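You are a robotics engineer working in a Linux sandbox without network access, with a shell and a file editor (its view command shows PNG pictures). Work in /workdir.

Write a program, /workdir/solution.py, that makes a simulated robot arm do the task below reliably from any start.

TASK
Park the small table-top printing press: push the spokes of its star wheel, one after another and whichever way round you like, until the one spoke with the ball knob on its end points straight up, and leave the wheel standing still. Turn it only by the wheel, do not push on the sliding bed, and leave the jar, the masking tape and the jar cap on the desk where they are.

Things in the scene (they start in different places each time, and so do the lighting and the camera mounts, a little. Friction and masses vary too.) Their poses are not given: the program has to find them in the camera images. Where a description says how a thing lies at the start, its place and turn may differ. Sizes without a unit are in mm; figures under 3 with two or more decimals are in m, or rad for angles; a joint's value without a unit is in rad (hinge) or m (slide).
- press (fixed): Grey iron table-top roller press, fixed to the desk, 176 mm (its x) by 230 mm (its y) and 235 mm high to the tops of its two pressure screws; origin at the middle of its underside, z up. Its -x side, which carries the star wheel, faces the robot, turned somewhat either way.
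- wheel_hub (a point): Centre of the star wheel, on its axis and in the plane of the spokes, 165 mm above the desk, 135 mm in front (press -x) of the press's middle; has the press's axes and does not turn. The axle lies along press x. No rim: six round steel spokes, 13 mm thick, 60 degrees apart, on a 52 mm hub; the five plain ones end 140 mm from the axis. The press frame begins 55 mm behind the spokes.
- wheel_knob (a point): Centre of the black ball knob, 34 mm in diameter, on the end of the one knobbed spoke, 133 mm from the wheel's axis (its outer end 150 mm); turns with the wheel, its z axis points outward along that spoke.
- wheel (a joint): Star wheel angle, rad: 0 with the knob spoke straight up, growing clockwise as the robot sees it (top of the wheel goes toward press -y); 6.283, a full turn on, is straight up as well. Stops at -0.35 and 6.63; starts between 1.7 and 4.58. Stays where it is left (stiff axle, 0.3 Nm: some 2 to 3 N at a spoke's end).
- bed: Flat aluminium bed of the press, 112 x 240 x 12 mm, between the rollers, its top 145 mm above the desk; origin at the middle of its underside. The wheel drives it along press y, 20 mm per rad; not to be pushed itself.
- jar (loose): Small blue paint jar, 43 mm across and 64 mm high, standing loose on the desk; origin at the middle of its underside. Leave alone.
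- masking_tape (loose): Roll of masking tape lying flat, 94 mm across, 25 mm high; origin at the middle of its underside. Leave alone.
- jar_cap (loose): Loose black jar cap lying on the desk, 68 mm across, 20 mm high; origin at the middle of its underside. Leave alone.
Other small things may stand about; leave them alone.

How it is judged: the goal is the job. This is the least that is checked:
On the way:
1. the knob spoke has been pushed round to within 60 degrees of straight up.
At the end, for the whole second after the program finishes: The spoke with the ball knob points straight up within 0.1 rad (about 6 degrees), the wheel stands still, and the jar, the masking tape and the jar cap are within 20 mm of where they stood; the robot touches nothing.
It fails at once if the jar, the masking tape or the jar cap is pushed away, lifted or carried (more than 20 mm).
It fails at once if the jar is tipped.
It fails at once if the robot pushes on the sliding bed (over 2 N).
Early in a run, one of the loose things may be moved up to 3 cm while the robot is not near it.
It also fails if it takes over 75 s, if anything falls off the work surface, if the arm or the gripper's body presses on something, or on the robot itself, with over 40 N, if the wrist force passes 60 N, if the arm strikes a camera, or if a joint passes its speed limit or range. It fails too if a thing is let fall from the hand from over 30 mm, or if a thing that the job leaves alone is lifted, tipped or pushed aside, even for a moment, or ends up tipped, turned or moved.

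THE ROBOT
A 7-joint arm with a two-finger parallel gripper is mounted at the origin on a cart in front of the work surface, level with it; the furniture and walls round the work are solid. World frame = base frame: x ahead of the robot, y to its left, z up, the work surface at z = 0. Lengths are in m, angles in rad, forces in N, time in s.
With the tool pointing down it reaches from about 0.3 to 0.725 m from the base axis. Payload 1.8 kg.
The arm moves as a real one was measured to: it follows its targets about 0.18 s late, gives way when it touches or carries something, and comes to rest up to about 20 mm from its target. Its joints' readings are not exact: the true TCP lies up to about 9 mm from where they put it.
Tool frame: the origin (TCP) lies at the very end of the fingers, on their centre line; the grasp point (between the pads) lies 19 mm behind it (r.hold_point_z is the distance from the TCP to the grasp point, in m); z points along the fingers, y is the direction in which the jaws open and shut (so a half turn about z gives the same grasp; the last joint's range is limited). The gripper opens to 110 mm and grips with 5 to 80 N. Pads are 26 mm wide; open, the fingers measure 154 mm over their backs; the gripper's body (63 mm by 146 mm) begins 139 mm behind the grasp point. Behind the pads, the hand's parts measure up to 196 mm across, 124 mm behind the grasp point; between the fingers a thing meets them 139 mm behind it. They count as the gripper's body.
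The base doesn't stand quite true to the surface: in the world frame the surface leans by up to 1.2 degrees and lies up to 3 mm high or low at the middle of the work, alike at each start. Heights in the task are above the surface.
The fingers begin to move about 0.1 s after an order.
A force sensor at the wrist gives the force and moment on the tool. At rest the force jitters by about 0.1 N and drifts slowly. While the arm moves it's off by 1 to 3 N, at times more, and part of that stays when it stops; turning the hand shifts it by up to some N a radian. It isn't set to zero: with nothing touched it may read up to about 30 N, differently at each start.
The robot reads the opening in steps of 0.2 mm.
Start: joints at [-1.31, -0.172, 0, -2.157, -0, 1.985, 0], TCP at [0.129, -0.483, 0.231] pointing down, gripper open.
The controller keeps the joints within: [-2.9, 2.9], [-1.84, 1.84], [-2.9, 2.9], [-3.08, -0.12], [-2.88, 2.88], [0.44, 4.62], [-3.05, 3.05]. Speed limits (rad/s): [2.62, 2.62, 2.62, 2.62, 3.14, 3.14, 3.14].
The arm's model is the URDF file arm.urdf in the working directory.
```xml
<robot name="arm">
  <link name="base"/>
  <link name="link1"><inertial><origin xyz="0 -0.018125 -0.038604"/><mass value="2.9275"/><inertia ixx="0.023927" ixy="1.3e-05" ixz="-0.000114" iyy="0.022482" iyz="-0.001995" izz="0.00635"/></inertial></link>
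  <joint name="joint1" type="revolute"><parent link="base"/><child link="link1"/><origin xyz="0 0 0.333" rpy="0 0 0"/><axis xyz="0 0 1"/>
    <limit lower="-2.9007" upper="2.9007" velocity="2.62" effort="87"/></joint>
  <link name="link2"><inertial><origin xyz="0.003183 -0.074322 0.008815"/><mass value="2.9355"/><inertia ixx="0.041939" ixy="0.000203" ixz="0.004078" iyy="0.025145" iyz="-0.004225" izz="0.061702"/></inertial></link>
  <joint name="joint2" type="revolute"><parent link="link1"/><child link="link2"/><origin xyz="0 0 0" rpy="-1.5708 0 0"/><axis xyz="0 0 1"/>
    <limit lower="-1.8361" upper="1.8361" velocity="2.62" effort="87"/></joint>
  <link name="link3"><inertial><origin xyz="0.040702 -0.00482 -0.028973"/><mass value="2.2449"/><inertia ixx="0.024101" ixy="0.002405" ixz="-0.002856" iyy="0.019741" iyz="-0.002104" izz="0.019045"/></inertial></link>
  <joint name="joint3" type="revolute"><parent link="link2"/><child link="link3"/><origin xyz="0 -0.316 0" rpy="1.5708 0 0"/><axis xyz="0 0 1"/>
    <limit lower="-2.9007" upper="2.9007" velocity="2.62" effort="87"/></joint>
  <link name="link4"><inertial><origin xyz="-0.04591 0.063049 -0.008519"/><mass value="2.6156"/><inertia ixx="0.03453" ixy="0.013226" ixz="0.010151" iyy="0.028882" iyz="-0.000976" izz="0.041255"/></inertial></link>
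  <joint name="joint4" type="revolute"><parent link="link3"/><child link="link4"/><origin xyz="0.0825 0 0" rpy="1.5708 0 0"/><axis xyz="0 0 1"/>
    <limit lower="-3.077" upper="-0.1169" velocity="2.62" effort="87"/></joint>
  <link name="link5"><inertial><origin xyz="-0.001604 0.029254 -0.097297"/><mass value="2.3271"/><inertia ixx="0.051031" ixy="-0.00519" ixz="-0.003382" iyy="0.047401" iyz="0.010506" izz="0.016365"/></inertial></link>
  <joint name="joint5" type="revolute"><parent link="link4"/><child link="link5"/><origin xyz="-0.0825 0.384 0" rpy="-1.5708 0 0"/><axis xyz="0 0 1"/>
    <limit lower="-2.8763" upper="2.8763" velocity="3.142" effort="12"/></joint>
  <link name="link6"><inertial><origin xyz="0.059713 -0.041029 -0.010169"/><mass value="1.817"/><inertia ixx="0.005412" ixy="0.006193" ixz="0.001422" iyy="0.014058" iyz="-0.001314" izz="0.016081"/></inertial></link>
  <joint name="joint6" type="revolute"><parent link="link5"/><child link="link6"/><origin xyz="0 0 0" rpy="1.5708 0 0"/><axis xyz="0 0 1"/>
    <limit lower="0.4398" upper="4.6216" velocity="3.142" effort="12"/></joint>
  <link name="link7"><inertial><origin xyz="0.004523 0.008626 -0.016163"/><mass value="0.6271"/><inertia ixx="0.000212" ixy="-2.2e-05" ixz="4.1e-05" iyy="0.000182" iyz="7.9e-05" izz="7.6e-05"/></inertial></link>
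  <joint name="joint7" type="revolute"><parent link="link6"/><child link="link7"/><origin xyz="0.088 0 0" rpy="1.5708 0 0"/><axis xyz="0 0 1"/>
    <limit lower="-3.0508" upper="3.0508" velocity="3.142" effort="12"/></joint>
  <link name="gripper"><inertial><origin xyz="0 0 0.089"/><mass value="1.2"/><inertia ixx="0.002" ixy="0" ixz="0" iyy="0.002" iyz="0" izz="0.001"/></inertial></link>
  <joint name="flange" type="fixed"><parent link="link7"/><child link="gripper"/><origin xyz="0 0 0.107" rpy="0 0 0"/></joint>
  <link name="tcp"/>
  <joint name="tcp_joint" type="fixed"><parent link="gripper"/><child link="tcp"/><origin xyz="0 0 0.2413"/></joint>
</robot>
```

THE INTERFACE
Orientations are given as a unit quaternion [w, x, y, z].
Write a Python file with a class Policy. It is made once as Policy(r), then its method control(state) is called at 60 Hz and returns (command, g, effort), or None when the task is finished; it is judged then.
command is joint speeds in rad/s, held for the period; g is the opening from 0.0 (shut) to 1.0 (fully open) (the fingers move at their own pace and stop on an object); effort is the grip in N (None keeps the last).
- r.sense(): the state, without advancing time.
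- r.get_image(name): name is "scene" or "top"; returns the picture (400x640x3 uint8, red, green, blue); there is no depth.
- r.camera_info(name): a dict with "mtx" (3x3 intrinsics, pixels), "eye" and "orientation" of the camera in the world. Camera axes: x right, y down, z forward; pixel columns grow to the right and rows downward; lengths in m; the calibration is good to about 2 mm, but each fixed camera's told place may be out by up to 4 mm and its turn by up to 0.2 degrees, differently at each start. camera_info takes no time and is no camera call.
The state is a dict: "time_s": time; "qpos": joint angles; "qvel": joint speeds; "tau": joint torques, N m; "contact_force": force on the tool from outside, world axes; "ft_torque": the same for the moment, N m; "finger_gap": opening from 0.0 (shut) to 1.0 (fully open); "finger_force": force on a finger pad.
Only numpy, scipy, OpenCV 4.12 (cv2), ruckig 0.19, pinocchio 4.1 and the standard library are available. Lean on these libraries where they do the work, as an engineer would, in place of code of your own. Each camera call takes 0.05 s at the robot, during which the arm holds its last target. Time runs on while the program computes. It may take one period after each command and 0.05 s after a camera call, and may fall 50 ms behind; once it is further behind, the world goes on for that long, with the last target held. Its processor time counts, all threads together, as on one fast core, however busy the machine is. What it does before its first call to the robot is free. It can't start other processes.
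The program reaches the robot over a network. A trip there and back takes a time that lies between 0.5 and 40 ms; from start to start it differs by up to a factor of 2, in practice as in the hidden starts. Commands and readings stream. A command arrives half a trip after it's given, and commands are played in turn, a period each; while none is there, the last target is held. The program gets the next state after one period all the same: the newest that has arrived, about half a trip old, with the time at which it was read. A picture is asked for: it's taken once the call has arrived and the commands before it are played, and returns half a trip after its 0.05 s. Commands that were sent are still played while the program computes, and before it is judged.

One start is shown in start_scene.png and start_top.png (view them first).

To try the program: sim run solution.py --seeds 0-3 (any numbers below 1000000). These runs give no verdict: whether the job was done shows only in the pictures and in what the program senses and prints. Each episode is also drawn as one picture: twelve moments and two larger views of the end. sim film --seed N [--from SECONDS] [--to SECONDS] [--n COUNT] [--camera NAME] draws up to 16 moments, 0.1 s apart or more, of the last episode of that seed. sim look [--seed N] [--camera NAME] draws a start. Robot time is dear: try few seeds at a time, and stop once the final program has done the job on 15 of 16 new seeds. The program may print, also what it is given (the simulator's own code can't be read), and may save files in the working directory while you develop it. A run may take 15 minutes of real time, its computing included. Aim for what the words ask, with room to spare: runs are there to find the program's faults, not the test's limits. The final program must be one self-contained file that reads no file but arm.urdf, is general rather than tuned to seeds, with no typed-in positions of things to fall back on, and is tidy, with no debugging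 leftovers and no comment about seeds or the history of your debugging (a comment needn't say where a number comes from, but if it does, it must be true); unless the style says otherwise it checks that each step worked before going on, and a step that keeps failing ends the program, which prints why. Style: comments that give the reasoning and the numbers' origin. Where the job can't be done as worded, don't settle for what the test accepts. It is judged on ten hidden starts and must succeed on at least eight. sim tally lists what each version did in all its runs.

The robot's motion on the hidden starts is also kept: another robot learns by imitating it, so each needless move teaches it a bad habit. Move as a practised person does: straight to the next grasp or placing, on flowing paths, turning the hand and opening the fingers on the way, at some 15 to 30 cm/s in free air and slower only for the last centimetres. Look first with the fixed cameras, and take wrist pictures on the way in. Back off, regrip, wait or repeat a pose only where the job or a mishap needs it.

View /workdir/start_scene.png

View /workdir/start_top.png

```bash
cd /workdir; ls -la; sim --help; cat arm.urdf | head -5; nproc; python3 --version
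```

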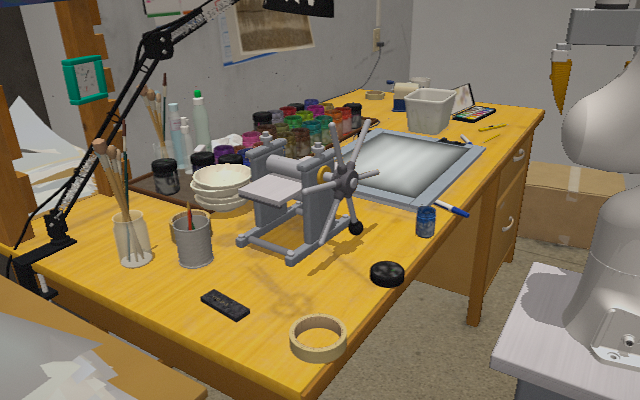

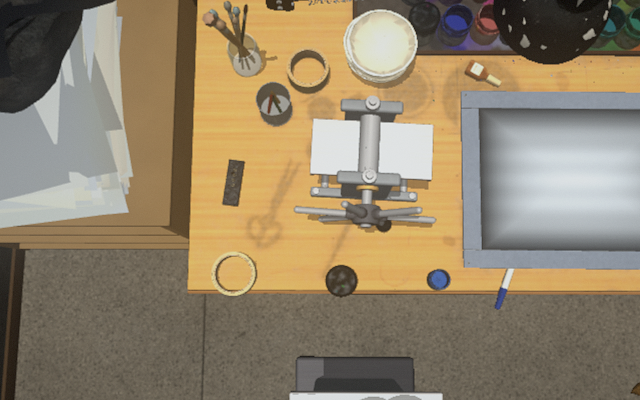

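```text
total 780
drwxr-xr-x  3 agent agent   4096 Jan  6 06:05 .
drwxr-xr-x 23 root  root    4096 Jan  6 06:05 ..
-rw-r--r--  1 agent agent   3548 Jan  1  1970 arm.urdf
drwxr-xr-x  2 agent agent   4096 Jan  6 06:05 pics
-rw-r--r--  1 agent agent 421751 Jan  1  1970 start_scene.png
-rw-r--r--  1 agent agent 357677 Jan  1  1970 start_top.png
usage: sim [-h] {run,look,film,tally} ...

positional arguments:
  {run,look,film,tally}

options:
  -h, --help            show this help message and exit
<robot name="arm">
  <link name="base"/>
  <link name="link1"><inertial><origin xyz="0 -0.018125 -0.038604"/><mass value="2.9275"/><inertia ixx="0.023927" ixy="1.3e-05" ixz="-0.000114" iyy="0.022482" iyz="-0.001995" izz="0.00635"/></inertial></link>
  <joint name="joint1" type="revolute"><parent link="base"/><child link="link1"/><origin xyz="0 0 0.333" rpy="0 0 0"/><axis xyz="0 0 1"/>
    <limit lower="-2.9007" upper="2.9007" velocity="2.62" effort="87"/></joint>
4
Python 3.13.15
```

```bash
cd /workdir; sim run --help; sim look --help; sim film --help; ls pics; 
cat > probe.py <<'E'
import numpy as np, cv2, pickle, time, os
class Policy:
    def __init__(s, r):
        s.r=r
        d={}
        for n in ("scene","top"):
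            d[n]=(r.get_image(n), r.camera_info(n))
            print(n, r.camera_info(n))
        print(r.sense(), r.hold_point_z, [a for a in dir(r) if not a.startswith('_')])
        os.makedirs('data',exist_ok=True)
        pickle.dump(d,open('data/s_%d.pkl'%(time.time()*1000),'wb'))
    def control(s, st):
        return None
E
sim run probe.py --seeds 0-1; ls data pics
```

```text
usage: sim run [-h] [--seeds SEEDS] [--film] program

positional arguments:
  program

options:
  -h, --help     show this help message and exit
  --seeds SEEDS
  --film
usage: sim look [-h] [--seed SEED] [--camera CAMERA]

options:
  -h, --help       show this help message and exit
  --seed SEED
  --camera CAMERA
usage: sim film [-h] [--seed SEED] [--from START] [--to STOP] [--n N]
                [--camera CAMERA]

options:
  -h, --help       show this help message and exit
  --seed SEED
  --from START
  --to STOP
  --n N
  --camera CAMERA
seed 0: ran (1.41 s)
  peaks (forces smoothed over 0.04 s; joint_speed as a share of its limit): {'wrist_N': 0.06, 'joint_speed': 0.0}
  printed:
    scene {'mtx': array([[493.04028829,   0.        , 317.80133888],
           [  0.        , 493.04028829, 201.56414705],
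           [  0.        ,   0.        ,   1.        ]]), 'eye': array([0.03658452, 0.78242375, 0.52117763]), 'orientation': array([ 0.15980001, -0.22127282,  0.81393806, -0.51284221])}
    top {'mtx': array([[666.31432317,   0.        , 328.04914329],
           [  0.        , 666.31432317, 198.12991649],
           [  0.        ,   0.        ,   1.        ]]), 'eye': array([0.31842784, 0.0909631 , 1.41682069]), 'orientation': array([-0.05543328,  0.70633732, -0.70307094,  0.0608769 ])}
    {'time_s': 0.1083, 'qpos': array([-1.30998978e+00, -1.71064232e-01, -1.48557002e-05, -2.15817194e+00,
           -2.40008963e-05,  1.98515095e+00, -3.05539333e-06]), 'qvel': array([ 0.00312422,  0.00146966, -0.00030294, -0.00059083, -0.00037298,
            0.00031422,  0.00118614]), 'tau': array([ -0.33919771, -27.45690604,  -0.56591706,  25.28452184,
             0.71574435,   2.65431182,   0.07603965]), 'contact_force': array([  6.79581283,  13.24874045, -22.08440824]), 'ft_torque': array([ 0.44845159, -0.01946697,  0.12451716]), 'finger_force': 0.0, 'finger_gap': 1.0004524886877828} 0.0189 ['PlanningError', 'camera_info', 'get_image', 'hold_point_z', 'sense']
seed 1: ran (1.41 s)
  peaks (forces smoothed over 0.04 s; joint_speed as a share of its limit): {'wrist_N': 0.06, 'joint_speed': 0.0}
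  printed:
    scene {'mtx': array([[493.04028829,   0.        , 317.80133888],
           [  0.        , 493.04028829, 201.56414705],
           [  0.        ,   0.        ,   1.        ]]), 'eye': array([0.051821  , 0.80025101, 0.5258882 ]), 'orientation': array([ 0.16189732, -0.24435369,  0.80920759, -0.50917935])}
    top {'mtx': array([[666.31432317,   0.        , 328.04914329],
           [  0.        , 666.31432317, 198.12991649],
           [  0.        ,   0.        ,   1.        ]]), 'eye': array([0.32072011, 0.07950124, 1.41402443]), 'orientation': array([ 0.04511135, -0.69877001,  0.71189044, -0.0538279 ])}
    {'time_s': 0.1083, 'qpos': array([-1.31000755e+00, -1.71055918e-01, -1.70835036e-05, -2.15816812e+00,
            3.98978745e-06,  1.98516463e+00, -2.08625252e-06]), 'qvel': array([ 0.00101133, -0.00049512, -0.00026431,  0.00065042,  0.00047039,
           -0.00147275,  0.00172751]), 'tau': array([ -0.34049653, -27.45647343,  -0.56539042,  25.28367032,
             0.728553  ,   2.65376962,   0.06496911]), 'contact_force': array([  1.99217823, -12.58592221,  -5.68210818]), 'ft_torque': array([ 0.02254635, -0.01004765,  0.04335049]), 'finger_force': 0.0, 'finger_gap': 1.0004524886877828} 0.0189 ['PlanningError', 'camera_info', 'get_image', 'hold_point_z', 'sense']
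2 run
data:
s_1799215567252.pkl
s_1799215567393.pkl

pics:
```

```bash
cd /workdir; sed -i '/print/d' probe.py; sim run probe.py --seeds 2-15 | tail -5; ls data pics; sim look --seed 3; sim look --seed 3 --camera foo
python3 - <<'E'
import pickle,glob,cv2,numpy as np
fs=sorted(glob.glob('data/s_*.pkl'))
for n,box in (('scene',(180,90,500,380)),('top',(200,40,520,330))):
    ims=[]
    for f in fs:
        d=pickle.load(open(f,'rb'))
        x0,y0,x1,y1=box
        ims.append(cv2.resize(d[n][0][y0:y1,x0:x1,::-1],None,fx=1.5,fy=1.5,interpolation=cv2.INTER_CUBIC))
    cv2.imwrite(n+'_all.png',np.vstack([np.hstack(ims[i:i+4]) for i in range(0,16,4)]))
E
```

```text
seed 14: ran (1.4 s)
  peaks (forces smoothed over 0.04 s; joint_speed as a share of its limit): {'wrist_N': 0.06, 'joint_speed': 0.0}
seed 15: ran (1.4 s)
  peaks (forces smoothed over 0.04 s; joint_speed as a share of its limit): {'wrist_N': 0.06, 'joint_speed': 0.0}
14 run
data:
s_1799215567252.pkl
s_1799215567393.pkl
s_1799215585741.pkl
s_1799215585829.pkl
s_1799215586025.pkl
s_1799215586372.pkl
s_1799215593224.pkl
s_1799215594218.pkl
s_1799215594506.pkl
s_1799215595551.pkl
s_1799215599117.pkl
s_1799215600572.pkl
s_1799215601094.pkl
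s_1799215602522.pkl
s_1799215604122.pkl
s_1799215606105.pkl

pics:
picture: /workdir/pics/look_1.png
refused: cameras: scene, top
```

View /workdir/scene_all.png

View /workdir/top_all.png

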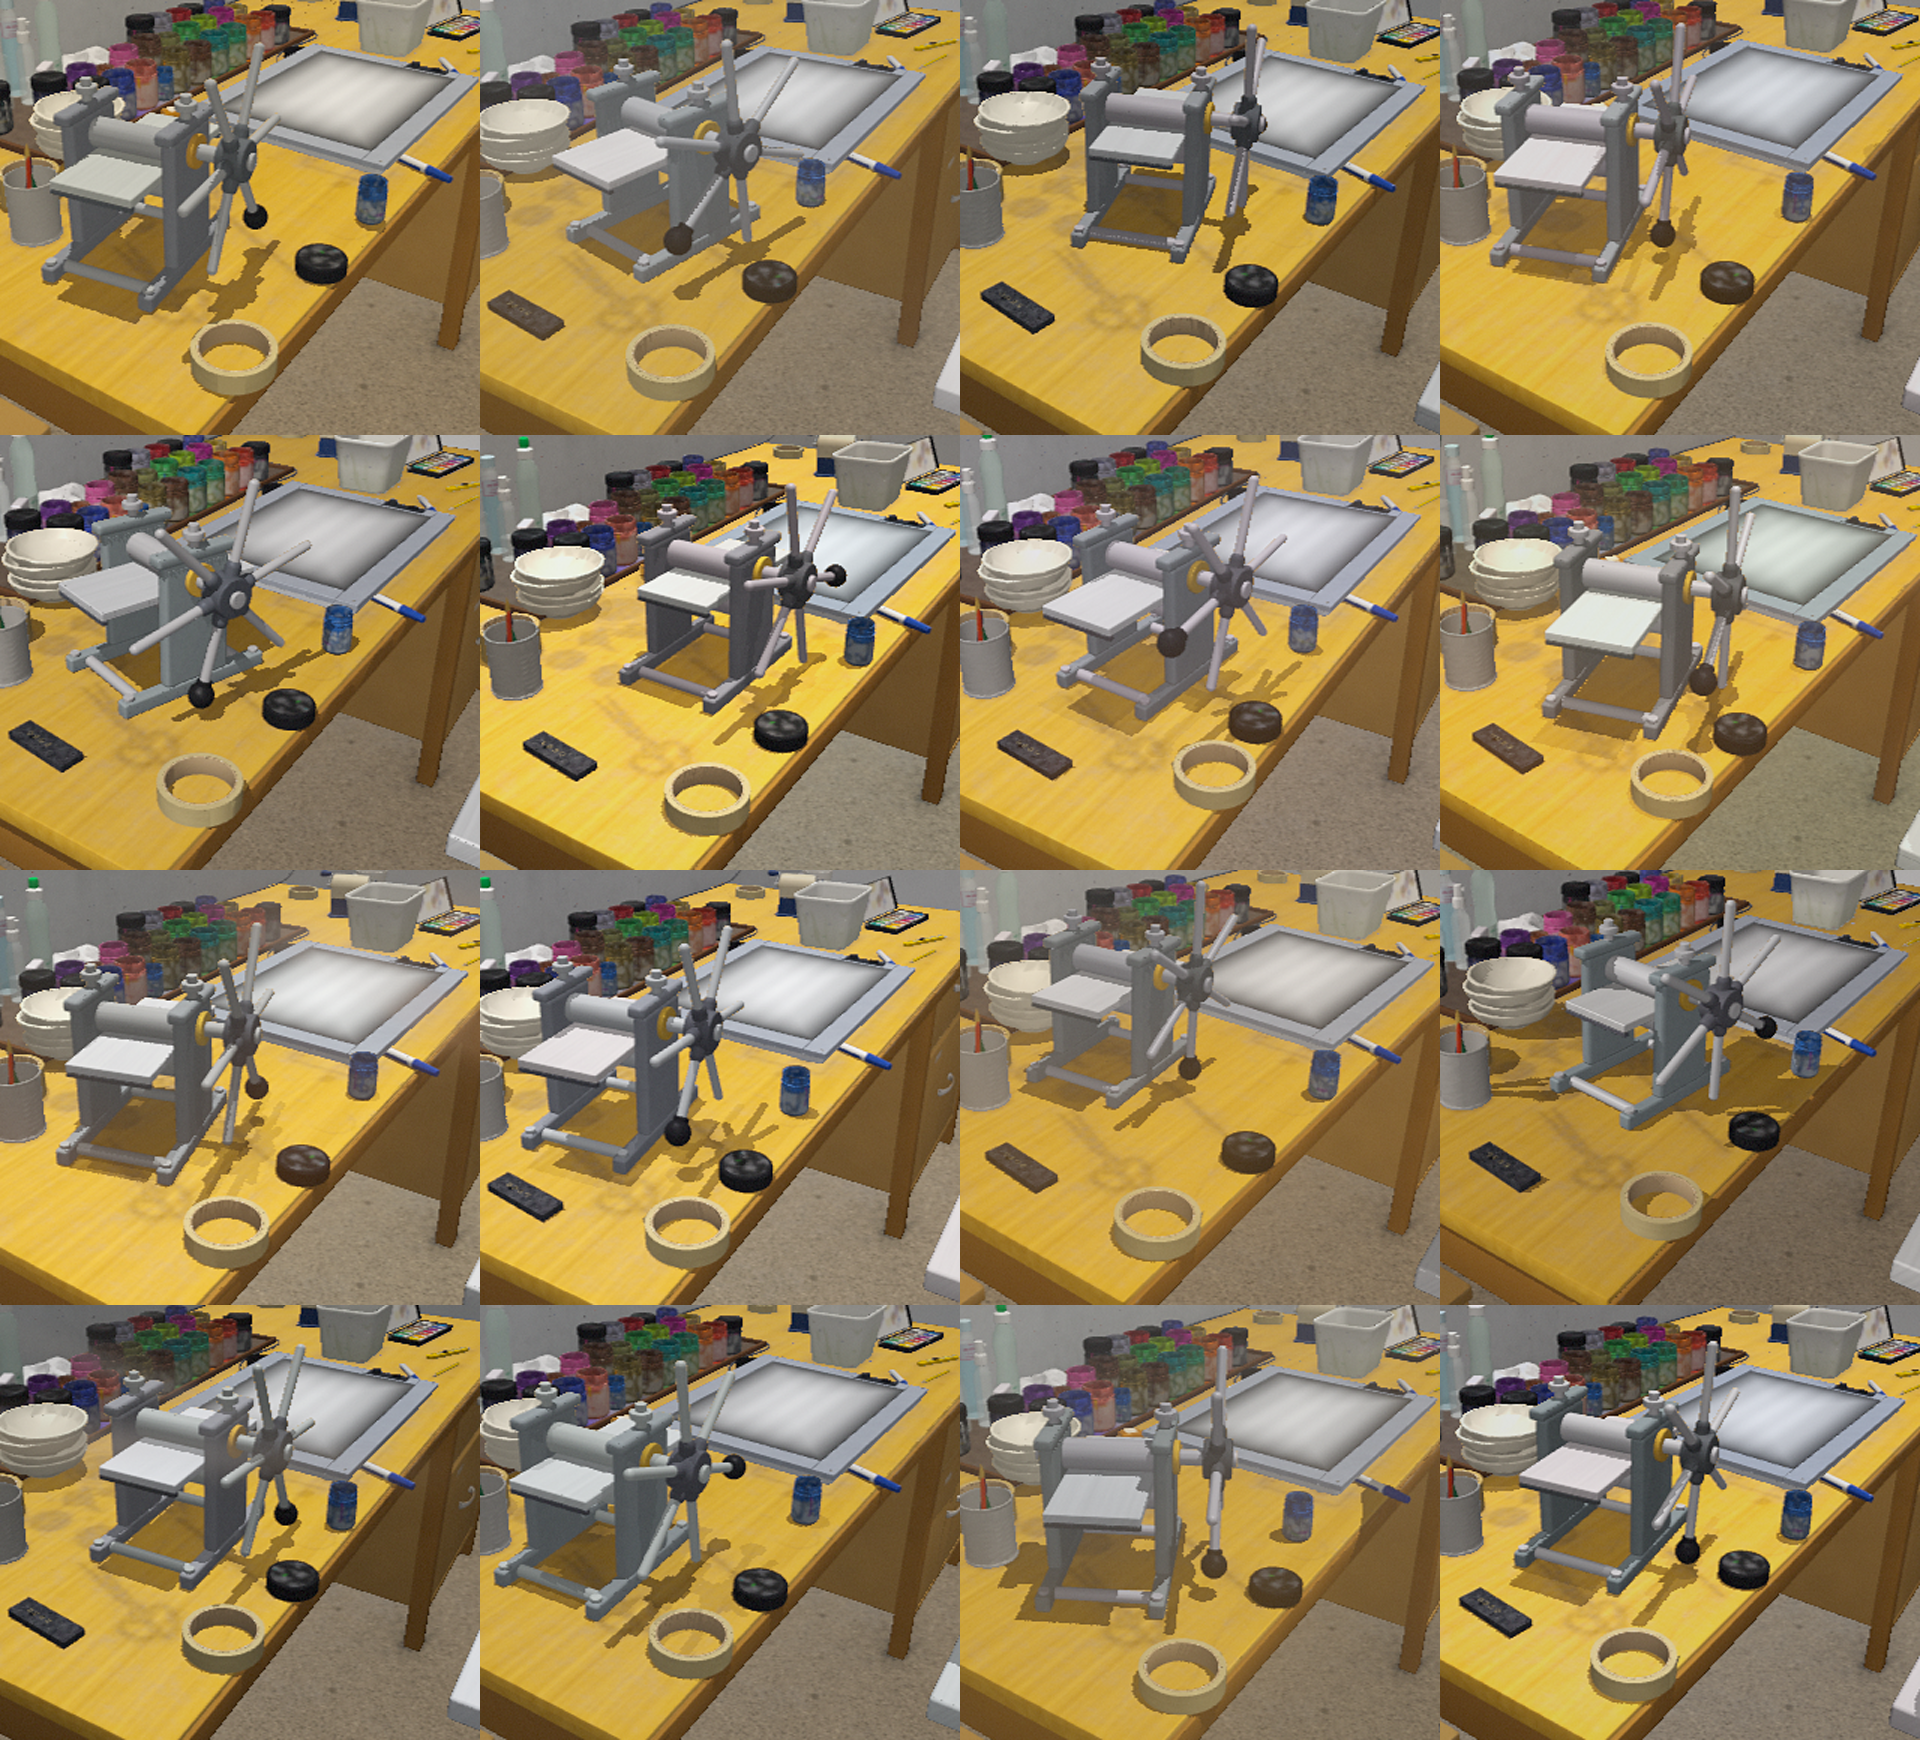

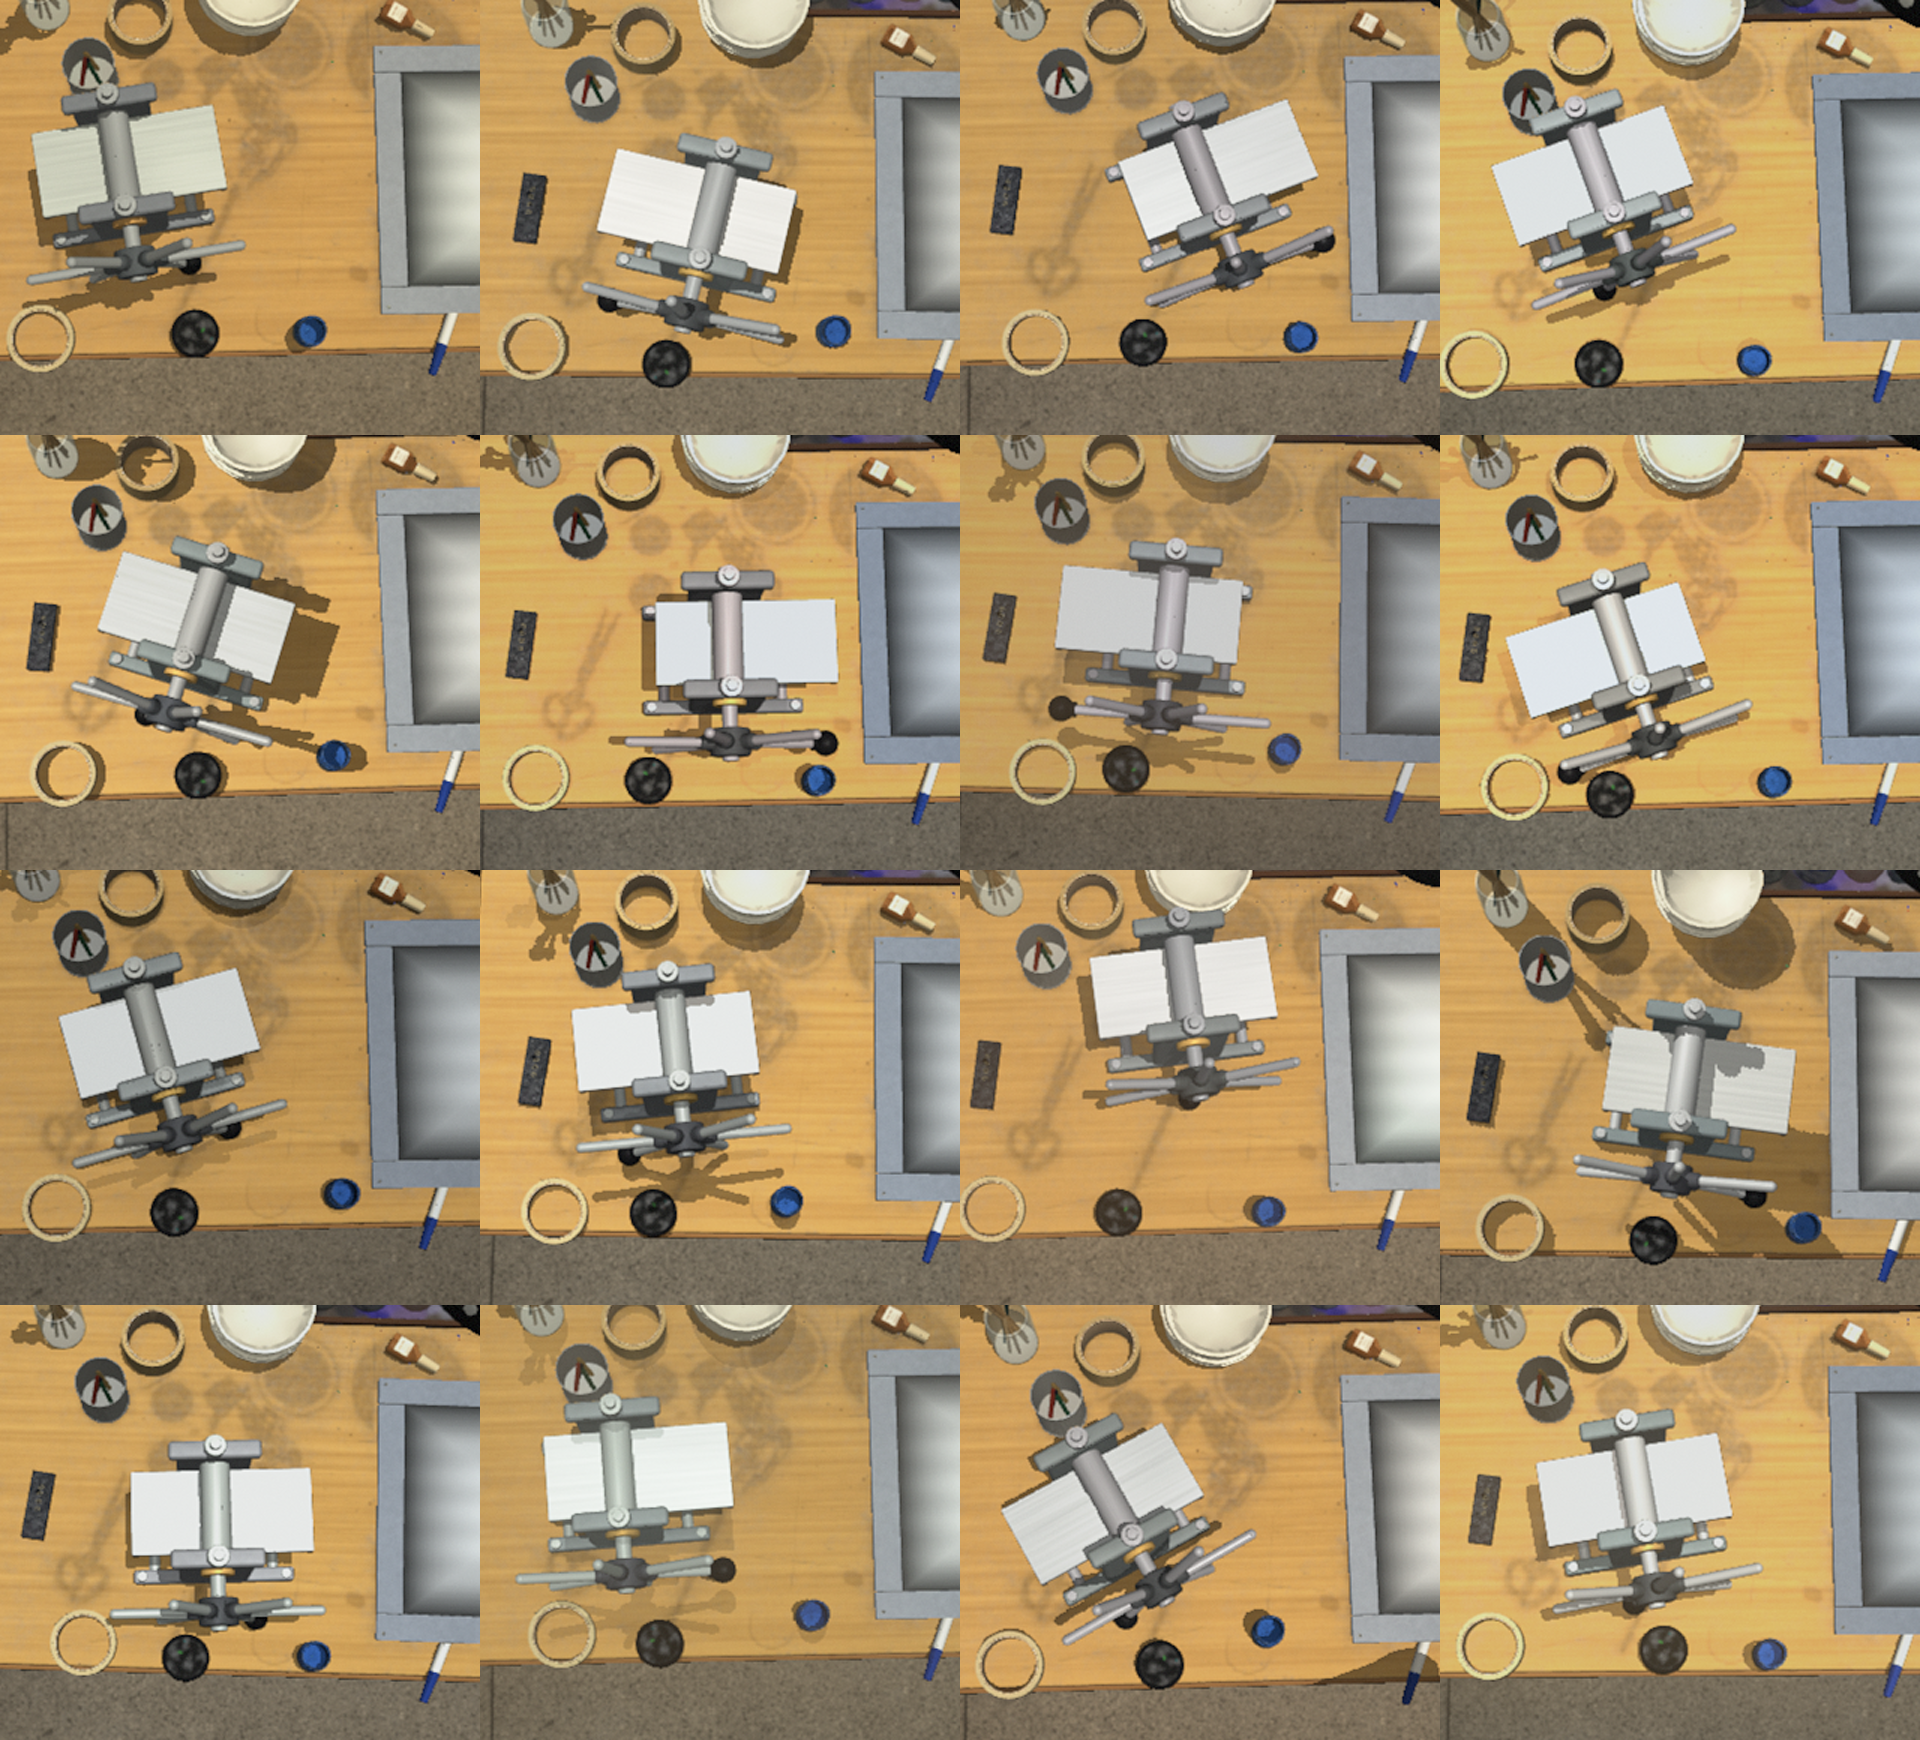

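```bash
cd /workdir; python3 - <<'E'
import pickle,glob,cv2,numpy as np
fs=sorted(glob.glob('data/s_*.pkl'))
ims=[]
for i,bs,bt in ((4,(210,110,410,290),(220,90,420,270)),(5,(240,110,440,290),(270,100,470,280))):
    d=pickle.load(open(fs[i],'rb'))
    row=[]
    for n,b in(('scene',bs),('top',bt)):
        x0,y0,x1,y1=b
        row.append(cv2.resize(d[n][0][y0:y1,x0:x1,::-1],None,fx=5,fy=5,interpolation=cv2.INTER_CUBIC))
    ims.append(np.hstack(row))
cv2.imwrite('z.png',np.vstack(ims))
E
```

View /workdir/z.png

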